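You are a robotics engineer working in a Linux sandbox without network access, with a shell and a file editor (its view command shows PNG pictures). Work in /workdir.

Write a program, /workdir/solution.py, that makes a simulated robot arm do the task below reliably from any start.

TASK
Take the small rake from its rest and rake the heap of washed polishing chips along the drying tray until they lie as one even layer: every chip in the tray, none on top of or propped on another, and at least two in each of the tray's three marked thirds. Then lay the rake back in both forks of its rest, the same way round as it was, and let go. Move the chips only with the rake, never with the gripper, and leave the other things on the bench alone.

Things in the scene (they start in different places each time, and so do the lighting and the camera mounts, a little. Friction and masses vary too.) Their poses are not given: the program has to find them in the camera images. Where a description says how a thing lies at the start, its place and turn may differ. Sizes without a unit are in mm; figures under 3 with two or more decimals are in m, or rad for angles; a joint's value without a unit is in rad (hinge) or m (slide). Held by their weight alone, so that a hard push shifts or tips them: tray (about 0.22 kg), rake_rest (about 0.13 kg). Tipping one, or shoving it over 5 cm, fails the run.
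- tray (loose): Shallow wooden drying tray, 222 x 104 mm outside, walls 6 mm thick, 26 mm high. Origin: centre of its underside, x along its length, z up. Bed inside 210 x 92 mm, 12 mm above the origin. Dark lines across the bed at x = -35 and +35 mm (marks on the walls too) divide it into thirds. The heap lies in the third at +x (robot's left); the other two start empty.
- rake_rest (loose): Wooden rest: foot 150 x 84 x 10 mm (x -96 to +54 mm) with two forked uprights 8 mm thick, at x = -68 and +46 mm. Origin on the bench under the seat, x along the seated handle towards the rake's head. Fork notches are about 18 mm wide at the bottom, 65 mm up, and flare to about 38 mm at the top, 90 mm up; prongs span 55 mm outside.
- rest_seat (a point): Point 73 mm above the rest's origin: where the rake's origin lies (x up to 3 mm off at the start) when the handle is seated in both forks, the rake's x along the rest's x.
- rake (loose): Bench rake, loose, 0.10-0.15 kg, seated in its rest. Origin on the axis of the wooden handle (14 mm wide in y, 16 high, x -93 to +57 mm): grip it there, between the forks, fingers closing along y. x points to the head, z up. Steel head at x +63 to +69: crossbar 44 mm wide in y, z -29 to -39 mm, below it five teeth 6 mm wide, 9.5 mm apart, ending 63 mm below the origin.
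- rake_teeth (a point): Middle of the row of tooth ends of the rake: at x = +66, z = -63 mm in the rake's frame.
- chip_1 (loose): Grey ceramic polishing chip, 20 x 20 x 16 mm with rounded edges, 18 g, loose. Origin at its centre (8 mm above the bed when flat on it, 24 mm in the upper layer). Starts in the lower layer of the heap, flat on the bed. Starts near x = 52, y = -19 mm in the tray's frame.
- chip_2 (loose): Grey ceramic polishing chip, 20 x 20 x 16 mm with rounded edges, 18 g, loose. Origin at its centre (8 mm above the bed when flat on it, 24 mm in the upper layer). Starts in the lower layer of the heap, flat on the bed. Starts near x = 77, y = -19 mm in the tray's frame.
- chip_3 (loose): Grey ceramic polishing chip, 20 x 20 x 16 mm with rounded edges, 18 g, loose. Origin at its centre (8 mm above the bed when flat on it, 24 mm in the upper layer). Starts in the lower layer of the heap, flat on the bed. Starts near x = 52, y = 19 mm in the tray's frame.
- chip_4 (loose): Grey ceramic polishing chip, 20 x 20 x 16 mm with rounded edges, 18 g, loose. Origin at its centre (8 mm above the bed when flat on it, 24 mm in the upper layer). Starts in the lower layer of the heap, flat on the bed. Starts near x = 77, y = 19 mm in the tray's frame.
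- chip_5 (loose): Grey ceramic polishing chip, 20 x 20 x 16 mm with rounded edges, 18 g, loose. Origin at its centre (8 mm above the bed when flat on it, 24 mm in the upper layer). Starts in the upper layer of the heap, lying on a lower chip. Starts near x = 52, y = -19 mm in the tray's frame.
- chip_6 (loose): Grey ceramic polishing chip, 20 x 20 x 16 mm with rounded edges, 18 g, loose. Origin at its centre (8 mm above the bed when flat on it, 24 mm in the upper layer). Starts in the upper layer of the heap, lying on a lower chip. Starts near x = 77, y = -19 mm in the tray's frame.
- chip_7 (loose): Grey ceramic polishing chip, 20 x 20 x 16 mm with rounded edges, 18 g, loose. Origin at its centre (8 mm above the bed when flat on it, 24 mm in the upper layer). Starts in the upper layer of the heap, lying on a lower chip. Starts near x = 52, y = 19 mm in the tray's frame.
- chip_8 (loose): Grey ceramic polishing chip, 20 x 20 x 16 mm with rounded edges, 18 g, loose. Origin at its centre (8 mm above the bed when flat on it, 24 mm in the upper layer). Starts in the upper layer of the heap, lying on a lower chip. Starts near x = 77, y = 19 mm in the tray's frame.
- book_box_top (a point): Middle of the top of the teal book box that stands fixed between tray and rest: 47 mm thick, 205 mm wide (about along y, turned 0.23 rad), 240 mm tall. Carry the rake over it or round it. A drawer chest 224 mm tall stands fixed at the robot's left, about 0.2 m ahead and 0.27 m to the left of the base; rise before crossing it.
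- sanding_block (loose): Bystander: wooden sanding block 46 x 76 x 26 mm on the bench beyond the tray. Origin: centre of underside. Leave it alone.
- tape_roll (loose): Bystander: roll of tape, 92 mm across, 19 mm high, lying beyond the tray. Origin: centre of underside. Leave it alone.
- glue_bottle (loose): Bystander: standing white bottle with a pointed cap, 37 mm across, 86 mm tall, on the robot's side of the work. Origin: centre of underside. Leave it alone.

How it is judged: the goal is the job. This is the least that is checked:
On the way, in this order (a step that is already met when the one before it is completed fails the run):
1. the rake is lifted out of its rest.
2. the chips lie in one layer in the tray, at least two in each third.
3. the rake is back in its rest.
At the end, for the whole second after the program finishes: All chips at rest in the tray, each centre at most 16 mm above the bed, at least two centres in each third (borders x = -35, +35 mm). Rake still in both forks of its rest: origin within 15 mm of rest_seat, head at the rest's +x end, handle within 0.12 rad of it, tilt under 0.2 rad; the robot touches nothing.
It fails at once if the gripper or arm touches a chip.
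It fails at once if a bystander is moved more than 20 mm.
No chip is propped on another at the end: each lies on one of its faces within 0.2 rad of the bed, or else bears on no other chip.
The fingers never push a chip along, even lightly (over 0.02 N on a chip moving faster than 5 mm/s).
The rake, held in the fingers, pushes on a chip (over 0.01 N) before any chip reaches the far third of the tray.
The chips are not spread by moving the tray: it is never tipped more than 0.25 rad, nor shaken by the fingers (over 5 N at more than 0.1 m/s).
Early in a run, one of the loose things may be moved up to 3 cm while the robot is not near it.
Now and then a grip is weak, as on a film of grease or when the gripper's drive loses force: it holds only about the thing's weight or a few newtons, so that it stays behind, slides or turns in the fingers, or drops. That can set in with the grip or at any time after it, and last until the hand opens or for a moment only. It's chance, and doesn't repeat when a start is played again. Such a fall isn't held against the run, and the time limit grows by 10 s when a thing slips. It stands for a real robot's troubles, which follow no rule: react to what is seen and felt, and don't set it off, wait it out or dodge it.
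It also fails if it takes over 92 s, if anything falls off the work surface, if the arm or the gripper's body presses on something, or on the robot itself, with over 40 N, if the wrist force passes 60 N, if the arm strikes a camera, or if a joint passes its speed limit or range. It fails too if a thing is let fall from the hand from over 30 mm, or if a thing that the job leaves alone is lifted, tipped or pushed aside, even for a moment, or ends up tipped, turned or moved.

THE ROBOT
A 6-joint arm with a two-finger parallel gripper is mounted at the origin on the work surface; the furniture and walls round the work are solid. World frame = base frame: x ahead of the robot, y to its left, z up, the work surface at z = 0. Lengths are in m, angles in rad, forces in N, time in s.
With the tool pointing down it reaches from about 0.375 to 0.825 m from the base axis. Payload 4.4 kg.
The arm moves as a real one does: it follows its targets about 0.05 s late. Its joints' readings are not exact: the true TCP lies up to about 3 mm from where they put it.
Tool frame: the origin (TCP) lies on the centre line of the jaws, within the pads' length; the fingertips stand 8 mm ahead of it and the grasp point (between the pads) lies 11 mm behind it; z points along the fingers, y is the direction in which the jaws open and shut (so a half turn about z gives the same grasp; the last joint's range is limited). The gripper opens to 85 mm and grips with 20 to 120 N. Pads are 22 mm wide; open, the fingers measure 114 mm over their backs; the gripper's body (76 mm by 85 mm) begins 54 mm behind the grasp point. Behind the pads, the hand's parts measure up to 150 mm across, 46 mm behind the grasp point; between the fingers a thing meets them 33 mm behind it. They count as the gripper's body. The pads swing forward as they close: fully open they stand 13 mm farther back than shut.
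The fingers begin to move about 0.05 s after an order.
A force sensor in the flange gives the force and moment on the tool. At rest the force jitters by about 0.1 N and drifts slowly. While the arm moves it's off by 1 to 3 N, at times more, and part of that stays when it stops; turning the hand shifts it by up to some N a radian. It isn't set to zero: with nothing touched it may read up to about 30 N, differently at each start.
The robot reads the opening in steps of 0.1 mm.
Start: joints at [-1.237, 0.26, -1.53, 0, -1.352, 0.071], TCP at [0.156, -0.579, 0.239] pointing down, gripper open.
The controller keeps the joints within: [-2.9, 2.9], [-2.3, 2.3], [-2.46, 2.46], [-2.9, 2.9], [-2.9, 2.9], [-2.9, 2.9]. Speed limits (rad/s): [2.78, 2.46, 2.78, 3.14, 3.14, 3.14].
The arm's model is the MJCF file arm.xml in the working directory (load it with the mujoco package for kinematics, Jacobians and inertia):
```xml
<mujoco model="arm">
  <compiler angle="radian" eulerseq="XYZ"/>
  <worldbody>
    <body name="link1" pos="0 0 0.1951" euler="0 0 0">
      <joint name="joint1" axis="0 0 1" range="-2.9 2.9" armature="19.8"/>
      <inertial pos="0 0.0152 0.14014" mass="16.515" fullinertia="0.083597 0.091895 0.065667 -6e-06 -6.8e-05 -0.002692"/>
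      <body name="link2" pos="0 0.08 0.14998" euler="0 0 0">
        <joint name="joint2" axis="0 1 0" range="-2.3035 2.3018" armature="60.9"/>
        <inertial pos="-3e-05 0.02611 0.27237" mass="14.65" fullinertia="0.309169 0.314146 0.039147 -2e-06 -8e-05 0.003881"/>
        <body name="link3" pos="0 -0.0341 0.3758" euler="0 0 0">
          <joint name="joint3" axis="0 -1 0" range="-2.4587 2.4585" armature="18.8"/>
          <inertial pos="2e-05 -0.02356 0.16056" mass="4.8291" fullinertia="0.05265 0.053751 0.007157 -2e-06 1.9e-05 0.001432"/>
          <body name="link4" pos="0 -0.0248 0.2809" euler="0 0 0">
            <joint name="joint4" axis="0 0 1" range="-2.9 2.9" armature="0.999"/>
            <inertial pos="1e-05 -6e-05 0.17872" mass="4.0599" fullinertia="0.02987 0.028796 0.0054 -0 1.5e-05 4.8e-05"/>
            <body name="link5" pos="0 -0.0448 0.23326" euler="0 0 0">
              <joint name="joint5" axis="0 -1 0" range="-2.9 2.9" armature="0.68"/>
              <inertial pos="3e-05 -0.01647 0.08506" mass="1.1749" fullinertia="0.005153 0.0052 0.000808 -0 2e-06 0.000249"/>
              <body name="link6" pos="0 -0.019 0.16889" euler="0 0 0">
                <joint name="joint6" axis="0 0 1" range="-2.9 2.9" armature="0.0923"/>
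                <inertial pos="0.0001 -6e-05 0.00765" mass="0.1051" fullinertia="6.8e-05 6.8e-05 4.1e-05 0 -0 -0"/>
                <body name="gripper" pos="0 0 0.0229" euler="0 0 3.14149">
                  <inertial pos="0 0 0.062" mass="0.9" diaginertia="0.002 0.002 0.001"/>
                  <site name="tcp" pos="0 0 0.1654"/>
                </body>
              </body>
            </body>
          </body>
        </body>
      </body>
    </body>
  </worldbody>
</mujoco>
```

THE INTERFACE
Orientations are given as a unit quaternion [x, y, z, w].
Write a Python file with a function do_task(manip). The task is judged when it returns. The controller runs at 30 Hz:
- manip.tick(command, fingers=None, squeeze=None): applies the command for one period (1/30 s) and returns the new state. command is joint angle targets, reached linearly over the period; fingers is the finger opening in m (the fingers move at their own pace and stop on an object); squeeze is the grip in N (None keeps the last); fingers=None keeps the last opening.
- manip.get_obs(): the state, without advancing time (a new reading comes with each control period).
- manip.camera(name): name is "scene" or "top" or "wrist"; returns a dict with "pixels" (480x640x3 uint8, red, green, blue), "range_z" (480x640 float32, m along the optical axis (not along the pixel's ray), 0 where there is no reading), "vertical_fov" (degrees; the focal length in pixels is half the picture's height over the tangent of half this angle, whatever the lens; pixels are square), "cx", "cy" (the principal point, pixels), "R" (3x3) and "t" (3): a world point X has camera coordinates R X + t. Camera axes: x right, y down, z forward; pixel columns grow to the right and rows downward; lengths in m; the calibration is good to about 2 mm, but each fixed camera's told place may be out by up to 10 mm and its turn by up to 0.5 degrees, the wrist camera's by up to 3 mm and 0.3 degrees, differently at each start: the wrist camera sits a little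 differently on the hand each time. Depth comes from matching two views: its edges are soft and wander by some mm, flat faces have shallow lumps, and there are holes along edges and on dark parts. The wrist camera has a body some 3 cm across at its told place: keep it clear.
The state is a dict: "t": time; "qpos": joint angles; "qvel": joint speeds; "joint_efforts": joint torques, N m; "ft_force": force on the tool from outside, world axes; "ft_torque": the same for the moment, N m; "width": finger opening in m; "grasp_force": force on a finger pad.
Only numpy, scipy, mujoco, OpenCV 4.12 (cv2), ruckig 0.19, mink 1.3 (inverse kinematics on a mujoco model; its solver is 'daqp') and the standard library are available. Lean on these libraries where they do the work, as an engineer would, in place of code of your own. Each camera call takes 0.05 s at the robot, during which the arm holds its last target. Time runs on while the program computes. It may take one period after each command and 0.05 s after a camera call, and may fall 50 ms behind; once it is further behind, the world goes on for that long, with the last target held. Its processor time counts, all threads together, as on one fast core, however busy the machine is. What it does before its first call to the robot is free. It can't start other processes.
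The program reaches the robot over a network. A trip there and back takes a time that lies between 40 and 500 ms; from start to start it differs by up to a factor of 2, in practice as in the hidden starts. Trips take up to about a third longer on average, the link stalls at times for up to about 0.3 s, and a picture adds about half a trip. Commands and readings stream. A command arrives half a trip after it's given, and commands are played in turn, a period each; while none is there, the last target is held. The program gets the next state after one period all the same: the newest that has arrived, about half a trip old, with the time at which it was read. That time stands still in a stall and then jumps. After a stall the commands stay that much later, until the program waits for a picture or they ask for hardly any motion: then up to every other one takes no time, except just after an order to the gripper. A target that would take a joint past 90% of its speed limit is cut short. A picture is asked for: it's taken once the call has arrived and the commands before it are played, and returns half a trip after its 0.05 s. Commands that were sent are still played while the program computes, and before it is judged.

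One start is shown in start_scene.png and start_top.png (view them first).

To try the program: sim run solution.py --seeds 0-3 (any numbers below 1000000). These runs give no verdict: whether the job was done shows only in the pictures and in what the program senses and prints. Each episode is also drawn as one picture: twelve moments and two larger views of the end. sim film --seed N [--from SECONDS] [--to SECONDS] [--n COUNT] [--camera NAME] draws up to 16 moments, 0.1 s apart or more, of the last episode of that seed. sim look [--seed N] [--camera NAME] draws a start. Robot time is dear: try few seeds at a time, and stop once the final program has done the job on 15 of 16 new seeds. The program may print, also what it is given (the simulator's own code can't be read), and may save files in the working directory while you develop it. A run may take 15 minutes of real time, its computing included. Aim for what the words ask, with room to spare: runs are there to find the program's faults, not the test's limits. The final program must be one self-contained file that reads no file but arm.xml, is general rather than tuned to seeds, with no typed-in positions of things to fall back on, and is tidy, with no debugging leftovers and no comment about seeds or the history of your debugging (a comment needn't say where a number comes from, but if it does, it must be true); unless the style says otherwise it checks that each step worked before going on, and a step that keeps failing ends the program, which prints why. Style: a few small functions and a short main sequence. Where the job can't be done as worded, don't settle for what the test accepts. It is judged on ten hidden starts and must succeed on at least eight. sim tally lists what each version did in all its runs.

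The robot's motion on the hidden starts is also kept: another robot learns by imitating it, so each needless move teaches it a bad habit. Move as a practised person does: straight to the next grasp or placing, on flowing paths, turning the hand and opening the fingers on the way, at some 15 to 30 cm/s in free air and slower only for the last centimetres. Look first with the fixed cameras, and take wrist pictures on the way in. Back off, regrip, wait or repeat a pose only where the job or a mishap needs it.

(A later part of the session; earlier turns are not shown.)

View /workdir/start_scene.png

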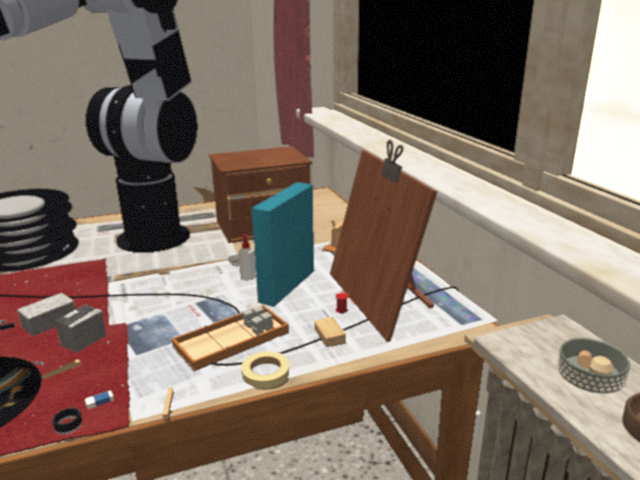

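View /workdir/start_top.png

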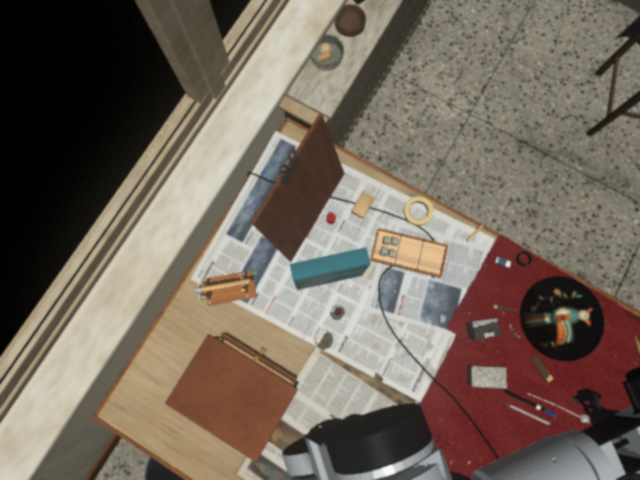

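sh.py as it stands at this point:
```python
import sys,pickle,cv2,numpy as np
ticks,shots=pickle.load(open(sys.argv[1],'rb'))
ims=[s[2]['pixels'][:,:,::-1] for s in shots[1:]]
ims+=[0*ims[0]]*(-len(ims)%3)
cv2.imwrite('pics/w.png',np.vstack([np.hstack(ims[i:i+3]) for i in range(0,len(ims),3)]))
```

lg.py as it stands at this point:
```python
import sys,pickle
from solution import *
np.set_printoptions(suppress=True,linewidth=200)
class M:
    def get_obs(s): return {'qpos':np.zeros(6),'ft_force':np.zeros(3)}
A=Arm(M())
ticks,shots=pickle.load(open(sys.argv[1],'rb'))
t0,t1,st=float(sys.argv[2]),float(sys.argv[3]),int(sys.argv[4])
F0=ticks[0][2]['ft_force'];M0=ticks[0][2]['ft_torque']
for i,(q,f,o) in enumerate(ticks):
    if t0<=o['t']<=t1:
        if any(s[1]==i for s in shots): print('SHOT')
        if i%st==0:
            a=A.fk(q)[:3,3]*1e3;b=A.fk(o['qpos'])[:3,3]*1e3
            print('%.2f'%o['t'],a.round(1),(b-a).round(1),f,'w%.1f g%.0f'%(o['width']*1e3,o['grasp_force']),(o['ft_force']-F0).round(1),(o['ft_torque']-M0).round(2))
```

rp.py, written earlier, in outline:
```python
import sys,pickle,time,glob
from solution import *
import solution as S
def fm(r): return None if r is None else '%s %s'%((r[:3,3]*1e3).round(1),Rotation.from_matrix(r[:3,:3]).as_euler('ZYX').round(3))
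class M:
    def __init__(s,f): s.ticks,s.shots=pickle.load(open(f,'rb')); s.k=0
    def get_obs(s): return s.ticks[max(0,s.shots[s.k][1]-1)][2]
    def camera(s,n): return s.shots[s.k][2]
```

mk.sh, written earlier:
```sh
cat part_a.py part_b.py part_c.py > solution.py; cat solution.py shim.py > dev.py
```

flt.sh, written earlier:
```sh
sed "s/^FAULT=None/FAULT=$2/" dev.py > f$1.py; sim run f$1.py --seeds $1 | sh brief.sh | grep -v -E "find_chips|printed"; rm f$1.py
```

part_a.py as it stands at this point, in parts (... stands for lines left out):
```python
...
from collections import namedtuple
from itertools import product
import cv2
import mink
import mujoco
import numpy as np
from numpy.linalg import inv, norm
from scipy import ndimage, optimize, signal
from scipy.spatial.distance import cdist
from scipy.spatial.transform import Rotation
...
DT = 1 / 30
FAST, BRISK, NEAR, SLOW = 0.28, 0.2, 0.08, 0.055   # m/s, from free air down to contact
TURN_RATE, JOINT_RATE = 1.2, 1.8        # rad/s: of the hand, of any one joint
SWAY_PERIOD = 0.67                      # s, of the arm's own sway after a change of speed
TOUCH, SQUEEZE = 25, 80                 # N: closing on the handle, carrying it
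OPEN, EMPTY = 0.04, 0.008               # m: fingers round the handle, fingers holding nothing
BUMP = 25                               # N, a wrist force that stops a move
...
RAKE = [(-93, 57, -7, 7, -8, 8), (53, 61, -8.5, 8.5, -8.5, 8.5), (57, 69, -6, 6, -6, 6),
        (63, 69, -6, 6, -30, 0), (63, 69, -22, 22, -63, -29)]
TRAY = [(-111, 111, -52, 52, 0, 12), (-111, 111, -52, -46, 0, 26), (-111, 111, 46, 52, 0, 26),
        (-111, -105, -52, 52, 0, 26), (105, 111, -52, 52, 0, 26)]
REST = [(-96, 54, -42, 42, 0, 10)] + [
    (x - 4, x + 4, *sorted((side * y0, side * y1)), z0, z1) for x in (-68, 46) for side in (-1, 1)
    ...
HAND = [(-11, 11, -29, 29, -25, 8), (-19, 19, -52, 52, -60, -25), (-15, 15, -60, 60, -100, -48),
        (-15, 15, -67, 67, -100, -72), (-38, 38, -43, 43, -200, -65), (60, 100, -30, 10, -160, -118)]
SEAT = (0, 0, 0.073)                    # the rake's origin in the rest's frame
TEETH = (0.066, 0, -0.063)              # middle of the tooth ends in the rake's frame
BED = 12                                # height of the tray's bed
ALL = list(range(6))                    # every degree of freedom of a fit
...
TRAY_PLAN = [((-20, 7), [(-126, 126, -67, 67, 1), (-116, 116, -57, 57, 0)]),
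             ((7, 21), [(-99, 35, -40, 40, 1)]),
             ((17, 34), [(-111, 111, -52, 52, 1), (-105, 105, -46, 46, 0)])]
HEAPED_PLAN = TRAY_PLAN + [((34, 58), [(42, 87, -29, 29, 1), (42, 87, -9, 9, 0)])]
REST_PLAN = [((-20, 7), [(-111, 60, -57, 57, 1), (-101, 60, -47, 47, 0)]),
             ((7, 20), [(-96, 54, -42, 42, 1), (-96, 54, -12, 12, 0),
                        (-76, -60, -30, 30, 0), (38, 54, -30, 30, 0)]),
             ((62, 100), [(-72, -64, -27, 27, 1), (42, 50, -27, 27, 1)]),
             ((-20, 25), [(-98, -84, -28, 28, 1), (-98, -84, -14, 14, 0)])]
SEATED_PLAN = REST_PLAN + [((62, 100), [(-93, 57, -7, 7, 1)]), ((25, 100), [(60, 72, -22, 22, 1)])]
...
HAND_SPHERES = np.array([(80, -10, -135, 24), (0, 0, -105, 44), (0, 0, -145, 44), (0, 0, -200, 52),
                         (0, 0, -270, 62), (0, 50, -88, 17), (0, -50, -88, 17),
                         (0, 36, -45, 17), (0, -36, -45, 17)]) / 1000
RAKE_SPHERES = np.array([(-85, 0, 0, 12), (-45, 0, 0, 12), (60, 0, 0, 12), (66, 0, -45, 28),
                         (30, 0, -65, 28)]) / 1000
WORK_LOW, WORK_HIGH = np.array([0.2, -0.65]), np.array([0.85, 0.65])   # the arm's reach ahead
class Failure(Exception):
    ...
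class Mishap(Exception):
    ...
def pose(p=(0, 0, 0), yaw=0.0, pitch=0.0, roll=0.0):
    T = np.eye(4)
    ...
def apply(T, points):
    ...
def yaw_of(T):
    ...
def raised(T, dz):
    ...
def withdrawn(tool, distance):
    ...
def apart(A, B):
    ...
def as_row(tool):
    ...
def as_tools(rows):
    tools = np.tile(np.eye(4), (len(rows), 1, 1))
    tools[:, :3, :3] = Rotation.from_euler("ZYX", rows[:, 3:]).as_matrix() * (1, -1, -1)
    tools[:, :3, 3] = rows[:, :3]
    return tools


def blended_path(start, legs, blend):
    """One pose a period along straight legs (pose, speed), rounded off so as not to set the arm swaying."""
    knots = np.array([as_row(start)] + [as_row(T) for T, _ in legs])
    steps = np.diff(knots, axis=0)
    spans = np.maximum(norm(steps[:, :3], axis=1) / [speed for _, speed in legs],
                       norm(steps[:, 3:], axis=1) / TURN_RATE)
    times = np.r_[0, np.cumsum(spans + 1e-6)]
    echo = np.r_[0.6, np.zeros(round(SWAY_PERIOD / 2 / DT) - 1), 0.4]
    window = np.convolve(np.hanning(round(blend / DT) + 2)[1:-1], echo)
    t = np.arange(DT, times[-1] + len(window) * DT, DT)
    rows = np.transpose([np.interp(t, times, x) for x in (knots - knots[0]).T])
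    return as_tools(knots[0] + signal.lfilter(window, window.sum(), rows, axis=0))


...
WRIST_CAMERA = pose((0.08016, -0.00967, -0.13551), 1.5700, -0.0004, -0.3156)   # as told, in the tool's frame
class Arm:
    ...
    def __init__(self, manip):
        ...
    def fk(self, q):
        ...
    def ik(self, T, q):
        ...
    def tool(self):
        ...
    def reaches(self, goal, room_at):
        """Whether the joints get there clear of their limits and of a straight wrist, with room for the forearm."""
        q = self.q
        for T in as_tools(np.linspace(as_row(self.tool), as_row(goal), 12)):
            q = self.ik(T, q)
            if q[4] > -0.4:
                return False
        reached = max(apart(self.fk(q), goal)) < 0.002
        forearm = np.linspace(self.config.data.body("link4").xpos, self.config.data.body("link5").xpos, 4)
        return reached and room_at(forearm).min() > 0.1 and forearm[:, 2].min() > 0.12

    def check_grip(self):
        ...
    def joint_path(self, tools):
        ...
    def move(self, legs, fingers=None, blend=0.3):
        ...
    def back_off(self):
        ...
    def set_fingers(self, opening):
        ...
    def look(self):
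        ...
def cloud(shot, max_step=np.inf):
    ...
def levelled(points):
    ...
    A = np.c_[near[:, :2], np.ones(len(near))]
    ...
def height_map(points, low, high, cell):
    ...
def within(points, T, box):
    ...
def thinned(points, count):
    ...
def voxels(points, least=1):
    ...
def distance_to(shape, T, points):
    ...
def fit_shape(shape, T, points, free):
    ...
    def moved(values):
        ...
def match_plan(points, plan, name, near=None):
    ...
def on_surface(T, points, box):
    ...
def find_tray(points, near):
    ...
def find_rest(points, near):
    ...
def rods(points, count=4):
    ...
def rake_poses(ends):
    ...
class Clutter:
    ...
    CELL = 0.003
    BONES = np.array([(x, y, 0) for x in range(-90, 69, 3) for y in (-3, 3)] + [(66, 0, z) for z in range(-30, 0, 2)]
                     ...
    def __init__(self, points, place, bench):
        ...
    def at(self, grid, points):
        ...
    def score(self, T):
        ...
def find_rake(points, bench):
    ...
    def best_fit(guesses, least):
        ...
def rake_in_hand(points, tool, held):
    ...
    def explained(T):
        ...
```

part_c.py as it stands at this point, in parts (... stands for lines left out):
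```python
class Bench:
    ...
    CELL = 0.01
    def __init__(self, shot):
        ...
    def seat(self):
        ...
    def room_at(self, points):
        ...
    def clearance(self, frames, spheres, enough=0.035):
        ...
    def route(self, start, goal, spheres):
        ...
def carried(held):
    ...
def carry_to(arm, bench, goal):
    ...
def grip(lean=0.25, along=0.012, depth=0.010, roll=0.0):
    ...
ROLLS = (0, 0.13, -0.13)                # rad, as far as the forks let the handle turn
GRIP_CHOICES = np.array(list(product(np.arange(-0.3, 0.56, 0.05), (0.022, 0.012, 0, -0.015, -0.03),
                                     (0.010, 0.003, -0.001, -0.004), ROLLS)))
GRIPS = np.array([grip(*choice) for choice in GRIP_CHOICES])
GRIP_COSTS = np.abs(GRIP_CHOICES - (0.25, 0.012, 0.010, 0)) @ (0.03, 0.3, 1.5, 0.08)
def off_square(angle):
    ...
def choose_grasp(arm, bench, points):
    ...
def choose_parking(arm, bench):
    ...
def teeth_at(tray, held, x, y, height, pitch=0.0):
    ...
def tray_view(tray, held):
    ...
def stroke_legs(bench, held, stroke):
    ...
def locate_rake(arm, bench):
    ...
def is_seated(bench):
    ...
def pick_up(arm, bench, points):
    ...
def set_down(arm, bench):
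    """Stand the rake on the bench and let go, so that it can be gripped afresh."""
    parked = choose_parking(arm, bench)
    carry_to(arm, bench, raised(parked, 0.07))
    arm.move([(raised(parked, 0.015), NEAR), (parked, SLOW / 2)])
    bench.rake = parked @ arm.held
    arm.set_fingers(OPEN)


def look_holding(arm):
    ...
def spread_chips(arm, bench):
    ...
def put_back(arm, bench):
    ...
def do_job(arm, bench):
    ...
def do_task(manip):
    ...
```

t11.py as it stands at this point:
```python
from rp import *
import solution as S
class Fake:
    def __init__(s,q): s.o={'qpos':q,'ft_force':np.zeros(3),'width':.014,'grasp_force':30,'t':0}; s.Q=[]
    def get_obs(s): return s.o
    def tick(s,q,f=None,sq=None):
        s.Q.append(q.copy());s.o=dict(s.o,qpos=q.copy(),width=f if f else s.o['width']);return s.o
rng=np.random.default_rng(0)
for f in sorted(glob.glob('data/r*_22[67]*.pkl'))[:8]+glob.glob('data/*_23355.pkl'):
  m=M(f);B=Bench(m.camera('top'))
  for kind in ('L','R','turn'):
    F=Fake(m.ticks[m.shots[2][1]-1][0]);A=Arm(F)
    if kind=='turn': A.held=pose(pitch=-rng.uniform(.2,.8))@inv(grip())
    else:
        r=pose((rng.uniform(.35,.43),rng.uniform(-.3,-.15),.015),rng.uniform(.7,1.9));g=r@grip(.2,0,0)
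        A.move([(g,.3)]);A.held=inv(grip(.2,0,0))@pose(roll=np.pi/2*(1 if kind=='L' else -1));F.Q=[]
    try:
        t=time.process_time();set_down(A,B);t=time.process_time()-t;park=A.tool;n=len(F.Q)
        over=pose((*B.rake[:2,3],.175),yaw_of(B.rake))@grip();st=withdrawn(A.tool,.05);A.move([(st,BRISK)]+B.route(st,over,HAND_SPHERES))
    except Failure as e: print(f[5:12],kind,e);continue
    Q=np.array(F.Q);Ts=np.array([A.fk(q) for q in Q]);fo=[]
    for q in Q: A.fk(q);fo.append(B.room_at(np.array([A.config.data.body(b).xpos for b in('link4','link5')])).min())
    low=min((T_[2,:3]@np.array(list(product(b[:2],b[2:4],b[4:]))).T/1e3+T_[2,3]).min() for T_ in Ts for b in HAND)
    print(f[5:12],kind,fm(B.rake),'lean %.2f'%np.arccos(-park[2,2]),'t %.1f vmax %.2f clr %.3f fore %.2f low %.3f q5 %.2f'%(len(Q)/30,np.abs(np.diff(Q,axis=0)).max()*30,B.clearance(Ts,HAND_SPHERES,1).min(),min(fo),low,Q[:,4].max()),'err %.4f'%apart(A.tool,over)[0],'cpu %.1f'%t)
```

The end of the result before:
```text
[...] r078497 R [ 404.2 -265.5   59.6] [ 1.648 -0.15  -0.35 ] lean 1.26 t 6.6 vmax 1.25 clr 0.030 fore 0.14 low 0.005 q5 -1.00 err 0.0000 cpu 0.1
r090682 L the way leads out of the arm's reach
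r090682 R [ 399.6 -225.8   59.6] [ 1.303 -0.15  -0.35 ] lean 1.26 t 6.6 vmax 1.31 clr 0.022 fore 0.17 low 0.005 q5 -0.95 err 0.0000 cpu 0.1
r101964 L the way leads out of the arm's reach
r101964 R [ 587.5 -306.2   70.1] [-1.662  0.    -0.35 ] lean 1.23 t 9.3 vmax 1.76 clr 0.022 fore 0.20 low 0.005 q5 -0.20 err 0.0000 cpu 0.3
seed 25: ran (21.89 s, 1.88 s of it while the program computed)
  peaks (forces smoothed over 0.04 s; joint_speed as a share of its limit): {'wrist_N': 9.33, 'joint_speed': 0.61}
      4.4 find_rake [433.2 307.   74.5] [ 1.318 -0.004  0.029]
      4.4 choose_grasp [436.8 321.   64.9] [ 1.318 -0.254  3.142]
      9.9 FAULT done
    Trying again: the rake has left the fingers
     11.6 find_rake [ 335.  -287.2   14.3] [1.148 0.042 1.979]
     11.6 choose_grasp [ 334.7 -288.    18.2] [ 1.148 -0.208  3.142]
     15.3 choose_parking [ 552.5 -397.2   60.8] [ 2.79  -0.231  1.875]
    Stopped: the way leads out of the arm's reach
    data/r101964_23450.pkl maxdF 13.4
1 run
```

```bash
cd /workdir; python - <<'E'
s=open('part_a.py').read()
s=s.replace('''def blended_path''','''def upright_over(tool):
    """A pose over the tool's with the roll taken out, where the hand can turn freely."""
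    return as_tools(np.array([as_row(tool) * (1, 1, 0, 1, 1, 0) + (0, 0, 0.17, 0, 0, 0)]))[0]


def blended_path''')
old=s[s.index("        q = self.q\n        for T in as_tools"):s.index("        forearm = ")]
s=s.replace(old,'''        q, over = self.q, as_row(upright_over(goal))
        for T in as_tools(np.r_[np.linspace(as_row(self.tool), over, 12), np.linspace(over, as_row(goal), 8)]):
            q = self.ik(T, q)
            if q[4] > -0.4 or max(apart(self.fk(q), T)) > 0.003:
                return False
''').replace("return reached and room_at","return room_at")
open('part_a.py','w').write(s)
s=open('part_c.py').read()
s=s.replace("""    carry_to(arm, bench, raised(parked, 0.07))
    arm.move([(raised(parked, 0.015), NEAR), (parked, SLOW / 2)])
    bench.rake = parked @ arm.held
    arm.set_fingers(OPEN)
""","""    carry_to(arm, bench, upright_over(parked))
    arm.move([(raised(parked, 0.06), BRISK), (raised(parked, 0.015), NEAR), (parked, SLOW)])
    bench.rake = parked @ arm.held
    arm.set_fingers(OPEN)
    if abs(parked[2, 1]) > 0.5:         # the hand is on its side: draw it out lengthwise
        clear = parked @ pose((0, 0, -0.04))
        arm.move([(clear, NEAR), (raised(clear, 0.08), BRISK), (upright_over(parked), BRISK)])
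""")
open('part_c.py','w').write(s)
s=open('t11.py').read()
s=s.replace("st=withdrawn(A.tool,.05)","st=withdrawn(A.tool,.05*(A.tool[2,3]<.14))")
open('t11.py','w').write(s)
E
sh mk.sh; python t11.py | cut -c1-150
```

```text
r046961 L [ 369.8 -238.8   59.4] [-2.251 -0.15   0.35 ] lean 0.22 t 9.9 vmax 1.59 clr 0.021 fore 0.16 low 0.005 q5 -0.84 err 0.0000 cpu 0.6
r046961 R [ 360.2 -174.6   59.4] [ 1.595 -0.15  -0.35 ] lean 0.22 t 7.9 vmax 1.19 clr 0.031 fore 0.11 low 0.005 q5 -0.98 err 0.0000 cpu 0.1
r046961 turn [ 442.8 -232.7   55.5] [ 1.338 -0.15   0.   ] lean 0.96 t 4.6 vmax 0.92 clr 0.042 fore 0.20 low 0.034 q5 -1.28 err 0.0000 cpu 0.0
r052426 L there is nowhere to set the rake down for a new grip
r052426 R [ 308.8 -247.7   59.7] [ 1.129 -0.15  -0.35 ] lean 0.22 t 8.2 vmax 1.26 clr 0.022 fore 0.15 low 0.005 q5 -1.07 err 0.0000 cpu 0.1
r052426 turn [ 352.5 -241.3   44.1] [ 1.478 -0.3   -0.   ] lean 0.77 t 4.3 vmax 0.98 clr 0.056 fore 0.23 low 0.026 q5 -1.32 err 0.0000 cpu 0.0
r053999 L [ 347.2 -233.1   59.4] [-1.947 -0.15   0.35 ] lean 0.22 t 10.5 vmax 1.61 clr 0.028 fore 0.11 low 0.005 q5 -1.01 err 0.0000 cpu 0.6
r053999 R [ 346.6 -229.6   59.4] [ 1.407 -0.15  -0.35 ] lean 0.22 t 7.7 vmax 1.19 clr 0.030 fore 0.17 low 0.005 q5 -0.94 err 0.0000 cpu 0.1
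r053999 turn [ 441.2 -239.5   43.8] [ 1.338 -0.3   -0.   ] lean 0.77 t 4.3 vmax 0.81 clr 0.043 fore 0.23 low 0.025 q5 -1.28 err 0.0000 cpu 0.0
r054456 L [ 366.6 -207.5   59.7] [-2.207 -0.15   0.35 ] lean 0.22 t 10.5 vmax 1.60 clr 0.029 fore 0.14 low 0.005 q5 -0.95 err 0.0000 cpu 0.6
r054456 R [ 367.9 -236.2   59.7] [ 1.697 -0.15  -0.35 ] lean 0.22 t 7.9 vmax 1.10 clr 0.020 fore 0.11 low 0.005 q5 -1.04 err 0.0000 cpu 0.1
r054456 turn [ 443.1 -225.9   66.4] [1.618 0.    0.   ] lean 1.04 t 4.7 vmax 1.02 clr 0.051 fore 0.20 low 0.043 q5 -1.33 err 0.0000 cpu 0.0
r061422 L [ 363.  -206.3   59.6] [-2.157 -0.15   0.35 ] lean 0.22 t 10.5 vmax 1.58 clr 0.029 fore 0.14 low 0.005 q5 -0.97 err 0.0000 cpu 0.6
r061422 R [ 373.2 -236.9   59.6] [ 1.766 -0.15  -0.35 ] lean 0.22 t 7.7 vmax 1.08 clr 0.021 fore 0.10 low 0.005 q5 -1.02 err 0.0000 cpu 0.1
r061422 turn [ 445.5 -241.5   43.9] [ 1.638 -0.3    0.   ] lean 1.07 t 4.8 vmax 1.07 clr 0.033 fore 0.19 low 0.025 q5 -1.33 err 0.0000 cpu 0.0
r077946 L [ 374.4 -180.9   59.7] [-2.316 -0.15   0.35 ] lean 0.22 t 10.8 vmax 1.65 clr 0.020 fore 0.16 low 0.005 q5 -1.01 err 0.0000 cpu 0.6
r077946 R [ 359.5 -174.4   59.7] [ 1.586 -0.15  -0.35 ] lean 0.22 t 7.9 vmax 1.19 clr 0.024 fore 0.12 low 0.005 q5 -0.98 err 0.0000 cpu 0.1
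r077946 turn [ 421.2 -209.5   44. ] [ 1.338 -0.3    0.   ] lean 0.94 t 4.4 vmax 0.97 clr 0.036 fore 0.18 low 0.025 q5 -1.27 err 0.0000 cpu 0.0
r078497 L [ 399.8 -235.4   59.6] [-2.113 -0.15   0.35 ] lean 0.22 t 10.1 vmax 1.60 clr 0.038 fore 0.15 low 0.005 q5 -0.93 err 0.0000 cpu 0.6
r078497 R [ 404.2 -265.5   59.6] [ 1.648 -0.15  -0.35 ] lean 0.22 t 7.6 vmax 1.17 clr 0.029 fore 0.14 low 0.005 q5 -1.00 err 0.0000 cpu 0.1
r078497 turn [ 495.2 -300.2   43.9] [ 1.758 -0.3   -0.   ] lean 0.80 t 4.3 vmax 0.98 clr 0.043 fore 0.28 low 0.025 q5 -1.41 err 0.0000 cpu 0.0
r090682 L [ 392.2 -203.8   59.6] [-2.013 -0.15   0.35 ] lean 0.22 t 9.9 vmax 1.56 clr 0.026 fore 0.10 low 0.005 q5 -0.85 err 0.0000 cpu 0.7
r090682 R [ 399.6 -225.8   59.6] [ 1.303 -0.15  -0.35 ] lean 0.22 t 7.8 vmax 1.25 clr 0.019 fore 0.17 low 0.005 q5 -0.95 err 0.0000 cpu 0.1
r090682 turn [ 472.5 -241.3   43.9] [ 1.478 -0.3    0.   ] lean 0.84 t 4.4 vmax 0.90 clr 0.041 fore 0.24 low 0.025 q5 -1.31 err 0.0000 cpu 0.0
r101964 L the way leads out of the arm's reach
r101964 R there is nowhere to set the rake down for a new grip
r101964 turn [ 512.5 -331.3   43.9] [ 1.478 -0.3    0.   ] lean 0.80 t 4.7 vmax 1.23 clr 0.048 fore 0.27 low 0.025 q5 -1.36 err 0.0000 cpu 0.0
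```

```bash
cd /workdir; sh flt.sh 14 "(104,0.0143,3)"; sh flt.sh 26 "(70,0.0141,2)"
```

```text
seed 14: ran (39.31 s, 2.42 s of it while the program computed)
  peaks (forces smoothed over 0.04 s; joint_speed as a share of its limit): {'wrist_N': 9.19, 'joint_speed': 0.37}
      4.6 find_rake [450.3 313.2  74.4] [ 1.706 -0.003  0.039]
      4.6 choose_grasp [448.4 327.6  64.8] [ 1.706 -0.253  3.142]
     10.1 FAULT done
    Trying again: the rake has left the fingers
     11.7 find_rake [ 539.7 -339.6   39.6] [ 1.873 -0.345  0.036]
     11.7 choose_grasp [ 534.7 -323.4   35.3] [ 1.873 -0.595  3.142]
     17.1 rake_in_hand [-13.4   1.  -13. ] [ 0.    -0.253 -3.142]
     17.1 plan_strokes [[-20, 98.1, -10.9, 20], [20, 96.7, -9.41, 20]]
     25.7 rake_in_hand [-14.4   1.1 -13.2] [ 0.    -0.25  -3.142]
     25.7 plan_strokes [[20, 96.8, -6.5, 5]]
     30.6 rake_in_hand [-13.7   0.9 -13.1] [ 0.    -0.253 -3.142]
     30.6 plan_strokes []
     33.9 rake_in_hand [-13.5   1.2 -13.1] [ 0.    -0.254 -3.142]
     37.6 find_rake [447.6 315.2  74.5] [ 1.72  -0.004  0.022]
    Done: the chips lie in one even layer and the rake is in its rest.
    data/r078497_23536.pkl maxdF 9.3
1 run
seed 26: ran (33.77 s, 1.82 s of it while the program computed)
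  peaks (forces smoothed over 0.04 s; joint_speed as a share of its limit): {'wrist_N': 9.14, 'joint_speed': 0.33}
      4.7 find_rake [432.3 348.8  74.4] [1.375 0.002 0.025]
      4.7 choose_grasp [435.1 363.   64.7] [ 1.375 -0.248  3.142]
      9.1 FAULT done
     10.6 rake_in_hand [-12.   -1.1  -8.5] [ 0.    -0.262  3.142]
     10.6 plan_strokes [[-20, 96.9, -9.56, 20], [20, 97, -9.08, 20]]
     19.6 rake_in_hand [-13.3  -0.2  -8.8] [ 0.    -0.259  3.142]
     19.6 plan_strokes [[-20, 96.2, -7.5, 5]]
     24.6 rake_in_hand [-12.7  -0.8  -8.7] [ 0.    -0.26   3.142]
     24.6 plan_strokes []
     28.0 rake_in_hand [-12.2  -1.   -8.5] [ 0.    -0.26   3.142]
     32.1 find_rake [428.8 348.6  74.4] [1.383 0.002 0.043]
    Done: the chips lie in one even layer and the rake is in its rest.
    data/r044516_23583.pkl maxdF 10.0
1 run
```

```bash
cd /workdir; sh flt.sh 27 "(104,0.01415,2)"; sh flt.sh 28 "(100,0.0143,3)"
```

```text
seed 27: ran (36.93 s, 1.52 s of it while the program computed)
  peaks (forces smoothed over 0.04 s; joint_speed as a share of its limit): {'wrist_N': 25.47, 'joint_speed': 0.3}
      4.5 find_rake [427.  302.   73.4] [ 1.397 -0.003  0.036]
      4.5 choose_grasp [428.2 316.5  63.8] [ 1.364 -0.25  -3.007]
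     10.1 FAULT done
     10.6 rake_in_hand [-11.2   2.5 -12.5] [ 0.    -0.25   3.142]
     10.6 plan_strokes [[-20, 98.4, -8.97, 20], [20, 96.3, -10.5, 20]]
     19.1 rake_in_hand [-11.2   2.3 -12.5] [ 0.    -0.249  3.142]
     19.1 plan_strokes [[20, 96.8, -6.5, 5]]
     23.9 rake_in_hand [-11.4   2.7 -12.6] [ 0.    -0.249  3.142]
     23.9 plan_strokes [[-20, -16.5, 13.5, 5]]
     27.8 rake_in_hand [-11.3   2.2 -12.3] [ 0.    -0.212  3.142]
     27.8 plan_strokes []
     31.1 rake_in_hand [-11.3   2.3 -12.3] [ 0.    -0.212  3.142]
     35.3 find_rake [426.7 304.7  73.4] [ 1.397 -0.004  0.051]
    Done: the chips lie in one even layer and the rake is in its rest.
    data/r033889_23645.pkl maxdF 26.0
1 run
seed 28: ran (16.64 s, 4.19 s of it while the program computed)
  peaks (forces smoothed over 0.04 s; joint_speed as a share of its limit): {'wrist_N': 7.3, 'joint_speed': 0.29}
      4.9 find_rake [475.3 382.6  72.9] [ 1.849 -0.007  0.031]
      4.9 choose_grasp [474.6 385.   63.2] [ 1.849 -0.257  3.142]
     10.3 FAULT done
    Trying again: the rake has left the fingers
     11.6 find_rake [ 531.1 -213.1    9.8] [ 1.556 -0.008 -1.954]
     11.6 choose_grasp raised Failure('there is no room to grip the rake where it lies')
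    Stopped: there is no room to grip the rake where it lies
    data/r107612_23672.pkl maxdF 12.1
1 run
```

```bash
cd /workdir; python sh.py data/*_23645.pkl; cp pics/w.png pics/z.png; python sh.py data/*_23672.pkl; python lg.py data/*_23645.pkl 24.8 27 3 ; cat > t12.py <<'E'
from rp import *
m=M(glob.glob('data/*_23645.pkl')[0]);A=Arm(m);B=Bench(m.camera('top'))
for m.k in (3,4,5):
    P,tool=A.look();B.tray=find_tray(P,B.tray);print(fm(B.tray),find_chips(chip_cells(P,B.tray))[0].round().tolist())
m=M(glob.glob('data/*_23672.pkl')[0]);A=Arm(m);B=Bench(m.camera('top'));m.k=2
P,tool=A.look();B.rake=pose((.5311,-.2131,.0098),1.556,-.008,-1.954)
L=within(P,B.rake@pose(roll=1.954),(-30,30,-30,30,-20,20));print(np.percentile(L[:,2],[1,10,50,70,75,90,99]),B.rest[2,3])
E
python t12.py
```

View /workdir/pics/z.png

View /workdir/pics/w.png

```text
24.83 [ 545.6 -294.4  127.2] [-23.8   2.7   7.8] None w12.8 g78 [-4.8  3.9 -1.4] [-0.02  0.06  0.13]
24.93 [ 558.2 -297.3  118.9] [-22.9   2.9   7.6] None w12.8 g78 [-6.7  4.7 -1.3] [0.   0.22 0.17]
25.03 [ 566.2 -299.   110.7] [-16.1   1.3   8.2] None w12.8 g78 [-5.1  4.9 -0.5] [0.   0.15 0.14]
25.12 [ 573.2 -300.6  102.5] [-12.3   0.2   8.3] None w12.8 g78 [-4.9  3.6 -0.3] [-0.02  0.11  0.15]
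25.23 [ 578.2 -301.7   94.6] [-9.9  0.7  6.5] None w12.8 g78 [-6.5  4.8 -1.5] [-0.    0.17  0.15]
25.33 [ 579.5 -302.    87.6] [-5.2  0.4  7.4] None w12.8 g78 [-5.6  3.8 -0.3] [-0.01  0.19  0.16]
25.43 [ 579.7 -300.9   81.9] [-0.3 -1.9  7.9] None w12.8 g78 [-5.2  4.3  0.1] [-0.03  0.16  0.14]
25.53 [ 580.  -297.2   77.9] [ 1.3 -6.   7.1] None w12.8 g78 [-6.   4.1 -0.6] [-0.03  0.22  0.16]
25.63 [ 580.5 -292.5   75.2] [ 3.2 -9.9  7.6] None w12.8 g78 [-5.8  2.8  0.1] [-0.04  0.16  0.15]
25.73 [ 581.  -287.5   73.2] [ 1.8 -9.   4.3] None w12.8 g81 [-6.4  1.9  6.5] [0.24 0.02 0.13]
25.82 [ 581.5 -283.    72.8] [-0.3 -8.   0.3] None w12.8 g87 [-7.9 -2.8 24.6] [ 1.08 -0.18  0.17]
25.93 [ 581.8 -280.    74.1] [-0.4 -4.4 -3.3] None w12.6 g79 [-5.8  4.3 -1. ] [-0.    0.19  0.16]
26.02 [ 582.  -277.4   77. ] [-1.1 -2.8 -6.5] None w12.6 g79 [-5.9  2.9 -1.5] [-0.08  0.23  0.16]
26.12 [ 582.3 -275.1   81.7] [-0.9 -2.7 -9. ] None w12.6 g79 [-6.3  3.1 -1.8] [-0.08  0.23  0.16]
26.23 [ 582.3 -274.6   87.2] [ 0.9 -2.  -9.7] None w12.6 g79 [-6.2  4.2 -1.7] [-0.06  0.22  0.17]
26.33 [ 582.1 -275.    93.5] [ 1.8 -0.1 -8.9] None w12.6 g79 [-5.8  3.8 -1. ] [-0.03  0.18  0.15]
26.43 [ 579.2 -275.1  101.1] [  3.1   1.2 -10.5] None w12.6 g79 [-5.1  3.7 -1.7] [-0.04  0.19  0.15]
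26.52 [ 570.7 -274.9  109.4] [ 10.    2.2 -13.8] None w12.6 g79 [-5.9  4.1 -2.5] [-0.02  0.22  0.17]
26.62 [ 559.9 -274.6  117.6] [ 19.4   2.3 -13.6] None w12.6 g79 [-5.2  3.4 -0.7] [-0.01  0.09  0.13]
26.73 [ 548.1 -274.4  126. ] [ 22.    2.3 -13. ] None w12.6 g79 [-5.2  4.5 -1.4] [-0.03  0.17  0.16]
26.83 [ 532.7 -274.   134.4] [ 23.6   2.6 -10.9] None w12.6 g79 [-6.6  3.4 -1.4] [-0.01  0.18  0.17]
26.92 [ 514.8 -273.5  142.9] [ 31.2   2.5 -11. ] None w12.6 g79 [-4.8  4.3 -1.3] [0.04 0.12 0.15]
[ 568.8 -232.     1.5] [1.472 0.    0.   ] [[27.0, 20.0], [78.0, -20.0], [32.0, -26.0], [78.0, 20.0], [52.0, 22.0], [53.0, -16.0], [12.0, -24.0], [9.0, 12.0]]
[ 569.2 -232.3    1.6] [1.47 0.   0.  ] [[-52.0, 20.0], [77.0, -21.0], [21.0, -35.0], [3.0, -26.0], [-33.0, 23.0], [-71.0, 14.0], [-13.0, 21.0], [31.0, -15.0]]
[ 569.2 -232.2    1.6] [1.471 0.    0.   ] [[-33.0, 23.0], [43.0, -33.0], [78.0, -21.0], [-71.0, 14.0], [-52.0, 20.0], [26.0, -20.0], [44.0, -11.0], [-14.0, 22.0]]
[0.00123957 0.00227197 0.00389217 0.00931026 0.01383306 0.01712114 0.01873976] 0.00220004839225203
```

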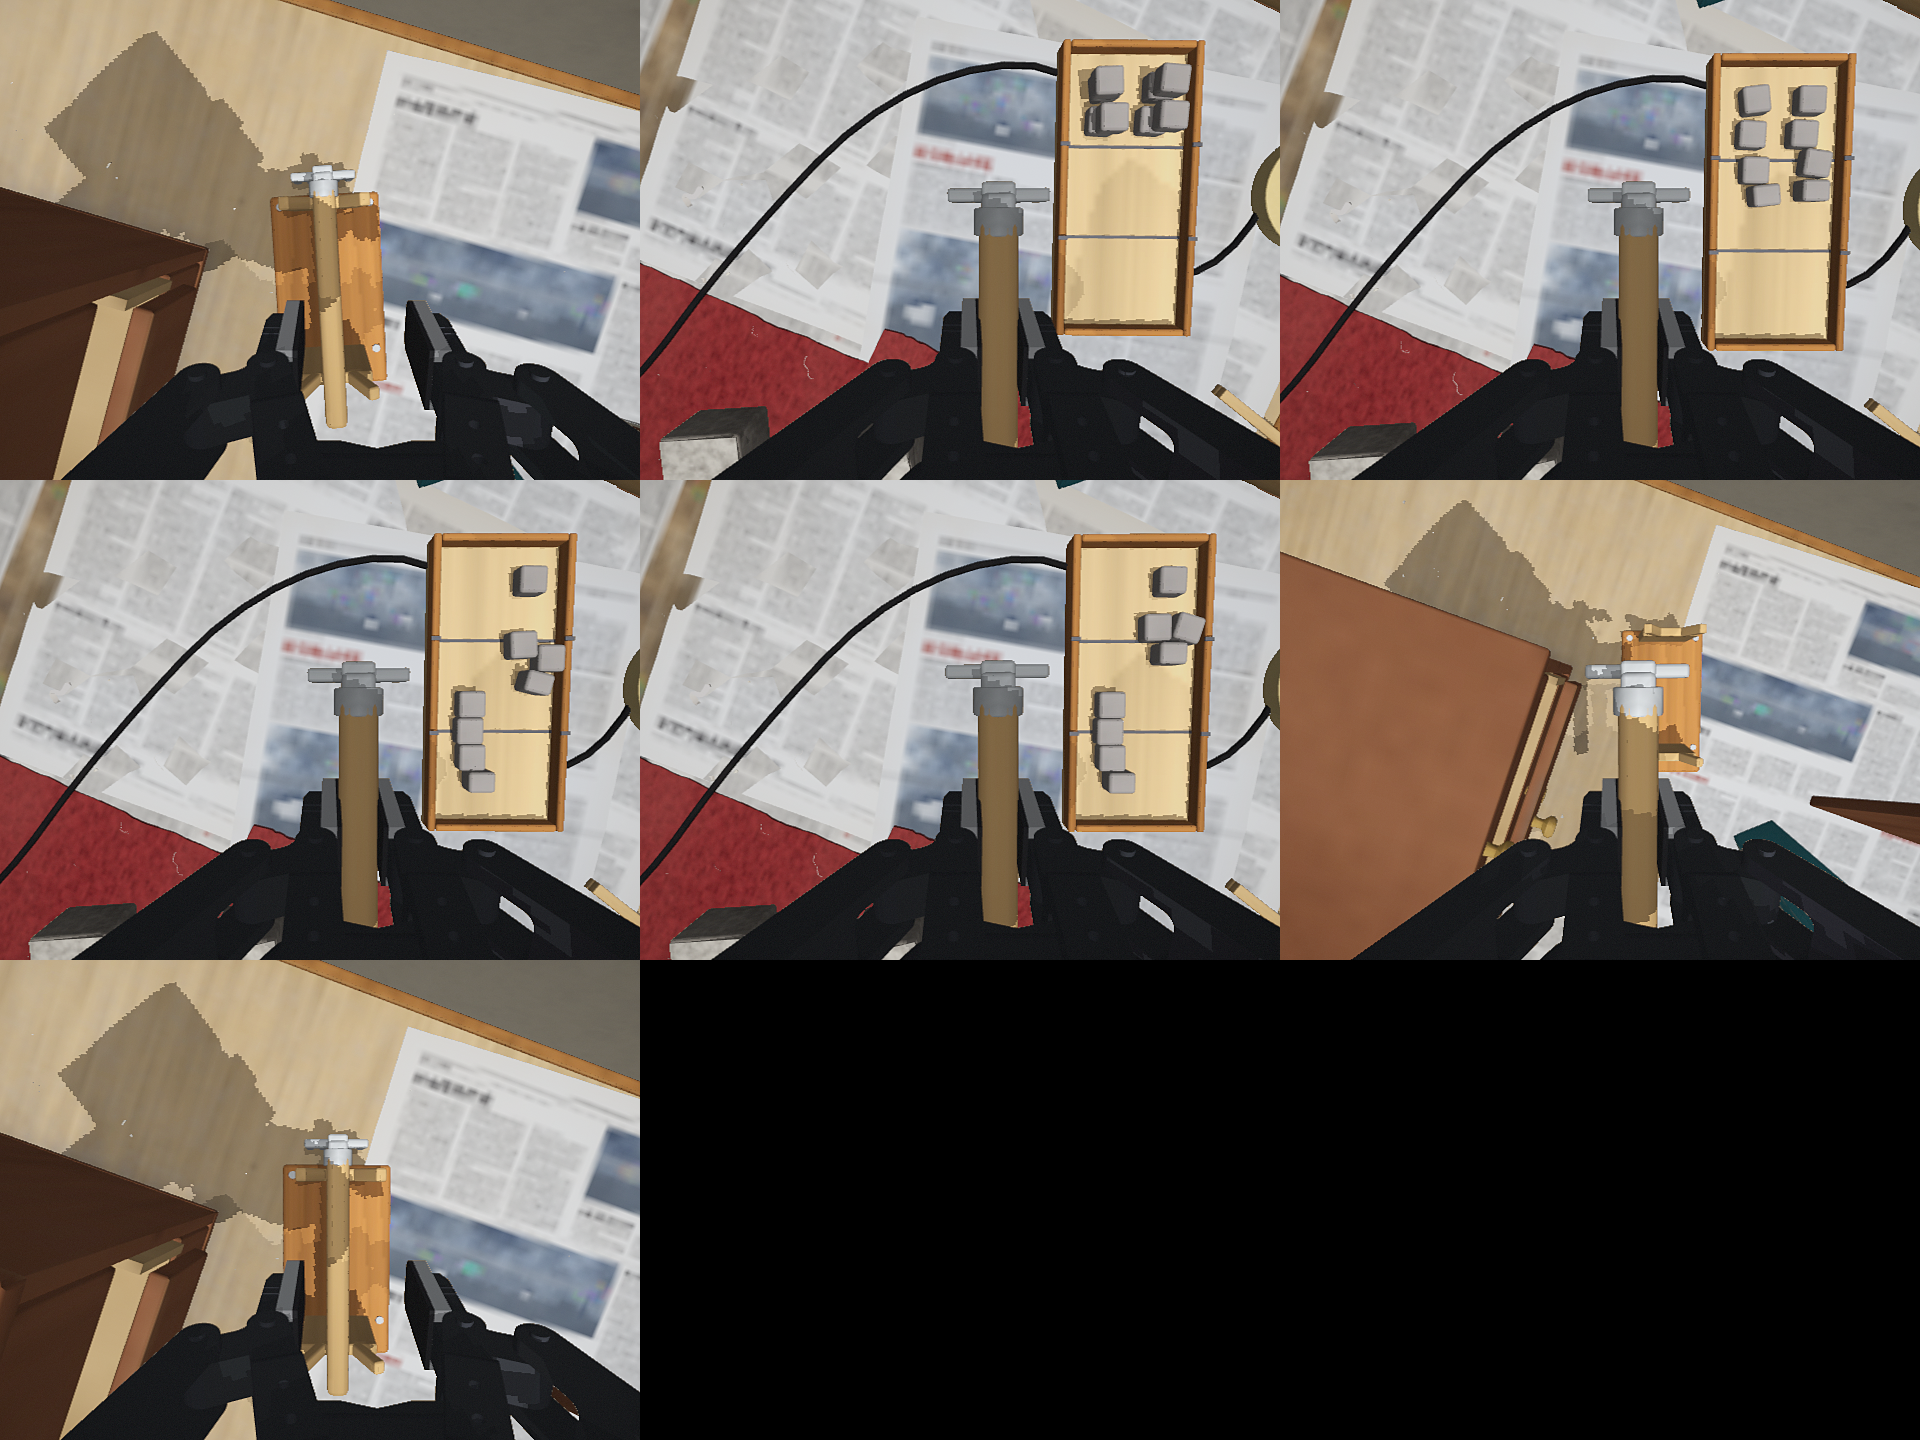

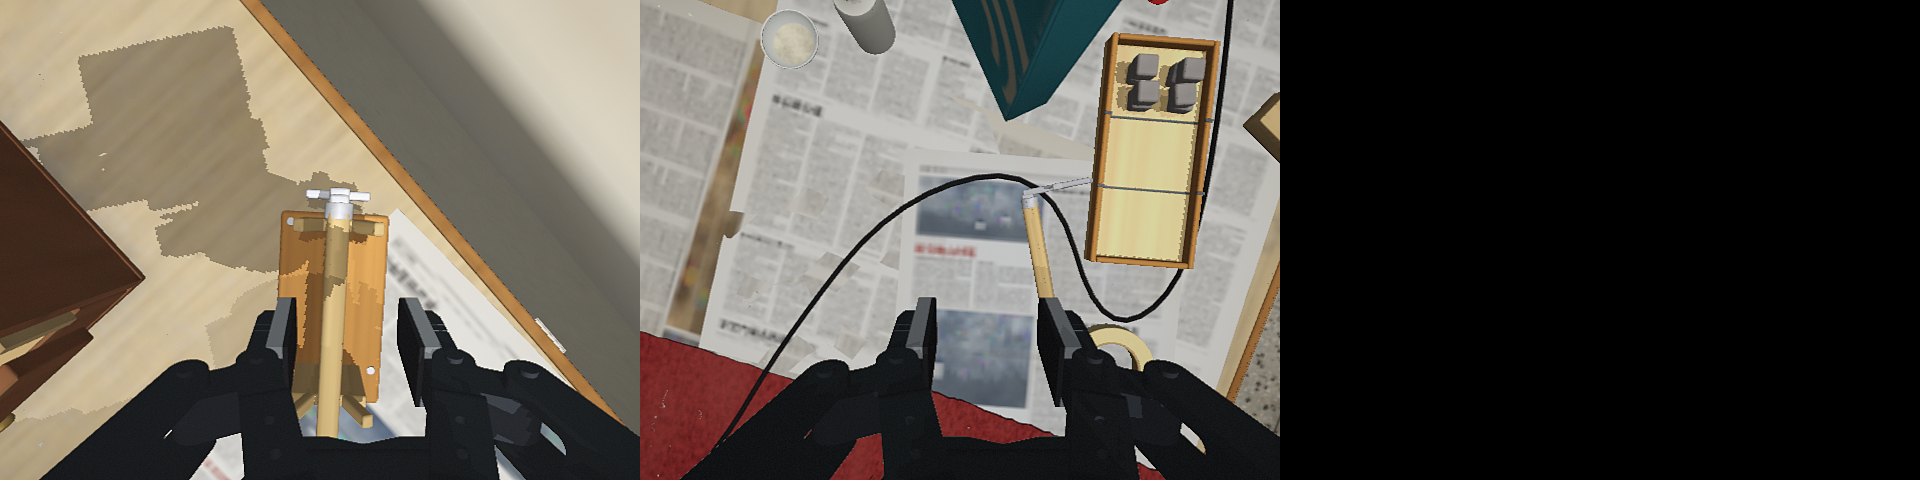

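```bash
cd /workdir; cat > t13.py <<'E'
from rp import *
for f in glob.glob('data/*_23645.pkl')+glob.glob('data/*_227*.pkl')+glob.glob('data/*_2269*.pkl'):
    m=M(f);A=Arm(m);held=None;out=[]
    for m.k in range(2,len(m.shots)-1):
        P,tool=A.look()
        if held is None: held=inv(grip())
        try: held=rake_in_hand(P,tool,held)
        except Mishap: continue
        own = within(P, tool, (-110, 130, -28, 28, -60, 120));own=apply(inv(tool), own[own[:, 2] > tool[2, 3] - 0.115])
        h=fit_shape(RAKE,held,own,ALL);d=inv(held)@h
        L=apply(inv(held),own)*1e3;cb=L[(L[:,2]<-25)&(L[:,2]>-33)&(np.abs(L[:,0]-66)<5)];hd=L[(L[:,2]>3)&(L[:,0]>25)&(L[:,0]<50)]
        mid=lambda a:np.percentile(a,[1,99]).mean()
        out.append('r%.3f y%.3f ty%.1f | sl%.3f off%.1f,%.1f'%(np.arctan2(d[2,1],d[2,2]),yaw_of(d),apply(d,np.array(TEETH))[1]*1e3,np.polyfit(cb[:,1],cb[:,2],1)[0],mid(cb[:,1]),mid(hd[:,1])))
    print(f[5:12],' ;; '.join(out[:4]))
E
python t13.py
```

```text
r033889 r-0.075 y-0.007 ty-4.1 | sl-0.071 off-1.4,1.2 ;; r-0.087 y-0.007 ty-5.0 | sl-0.072 off-1.9,1.0 ;; r-0.071 y0.007 ty-3.6 | sl-0.077 off-1.1,1.4 ;; r-0.052 y0.034 ty-2.0 | sl-0.059 off-1.1,1.1
r090682 r-0.008 y-0.013 ty-0.7 | sl-0.002 off-0.5,0.1 ;; r-0.014 y-0.014 ty-0.9 | sl-0.004 off-0.0,0.3 ;; r-0.005 y-0.020 ty-0.7 | sl-0.004 off-0.0,0.2 ;; r-0.007 y-0.014 ty-0.4 | sl-0.003 off-0.1,0.3
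r061422 r0.003 y-0.020 ty-1.1 | sl0.003 off-0.2,-0.6 ;; r0.006 y-0.020 ty-0.6 | sl0.003 off0.2,0.1 ;; r0.014 y-0.027 ty0.1 | sl-0.001 off0.4,0.3 ;; r0.010 y-0.016 ty0.0 | sl0.004 off0.0,0.2
r054456 r0.003 y-0.016 ty-0.2 | sl0.005 off-0.1,0.3 ;; r0.005 y-0.020 ty-0.7 | sl0.002 off-0.2,-0.2 ;; r0.008 y-0.006 ty0.1 | sl0.004 off0.2,0.1 ;; r0.001 y-0.013 ty-0.3 | sl0.005 off-0.6,-0.4
r053999 r0.003 y-0.015 ty-0.2 | sl-0.000 off0.3,0.4 ;; r0.029 y0.008 ty1.9 | sl0.004 off0.7,0.8 ;; r0.016 y0.004 ty0.9 | sl0.000 off0.6,0.6 ;; r0.009 y-0.005 ty0.5 | sl0.004 off0.5,0.4
r077946 r0.009 y-0.021 ty-0.7 | sl-0.007 off-0.7,-0.2 ;; r0.000 y-0.018 ty-1.1 | sl-0.009 off-0.7,-0.2 ;; r-0.000 y-0.009 ty-0.6 | sl-0.003 off-0.3,-0.4 ;; r-0.008 y-0.012 ty-0.9 | sl-0.006 off-0.4,-0.4
r096258 r0.007 y-0.008 ty0.2 | sl0.006 off0.3,0.3 ;; r0.010 y-0.010 ty0.4 | sl0.003 off0.6,0.5 ;; r0.011 y-0.010 ty0.2 | sl0.000 off0.1,0.1 ;; r0.015 y-0.013 ty0.4 | sl0.004 off0.4,0.4
r127583 r-0.001 y-0.006 ty-0.2 | sl0.003 off0.3,0.2 ;; r0.011 y-0.003 ty0.5 | sl-0.004 off0.6,0.1 ;; r-0.005 y-0.008 ty-0.6 | sl0.000 off0.1,-0.1 ;; r-0.000 y0.004 ty0.2 | sl0.001 off0.4,0.2
r052426 r0.011 y-0.007 ty0.2 | sl-0.001 off-0.5,0.2 ;; r0.009 y-0.003 ty0.3 | sl-0.000 off0.2,0.6 ;; r0.000 y-0.016 ty-0.5 | sl-0.001 off-0.2,0.4 ;; r0.012 y-0.012 ty0.2 | sl-0.007 off0.4,0.5
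```

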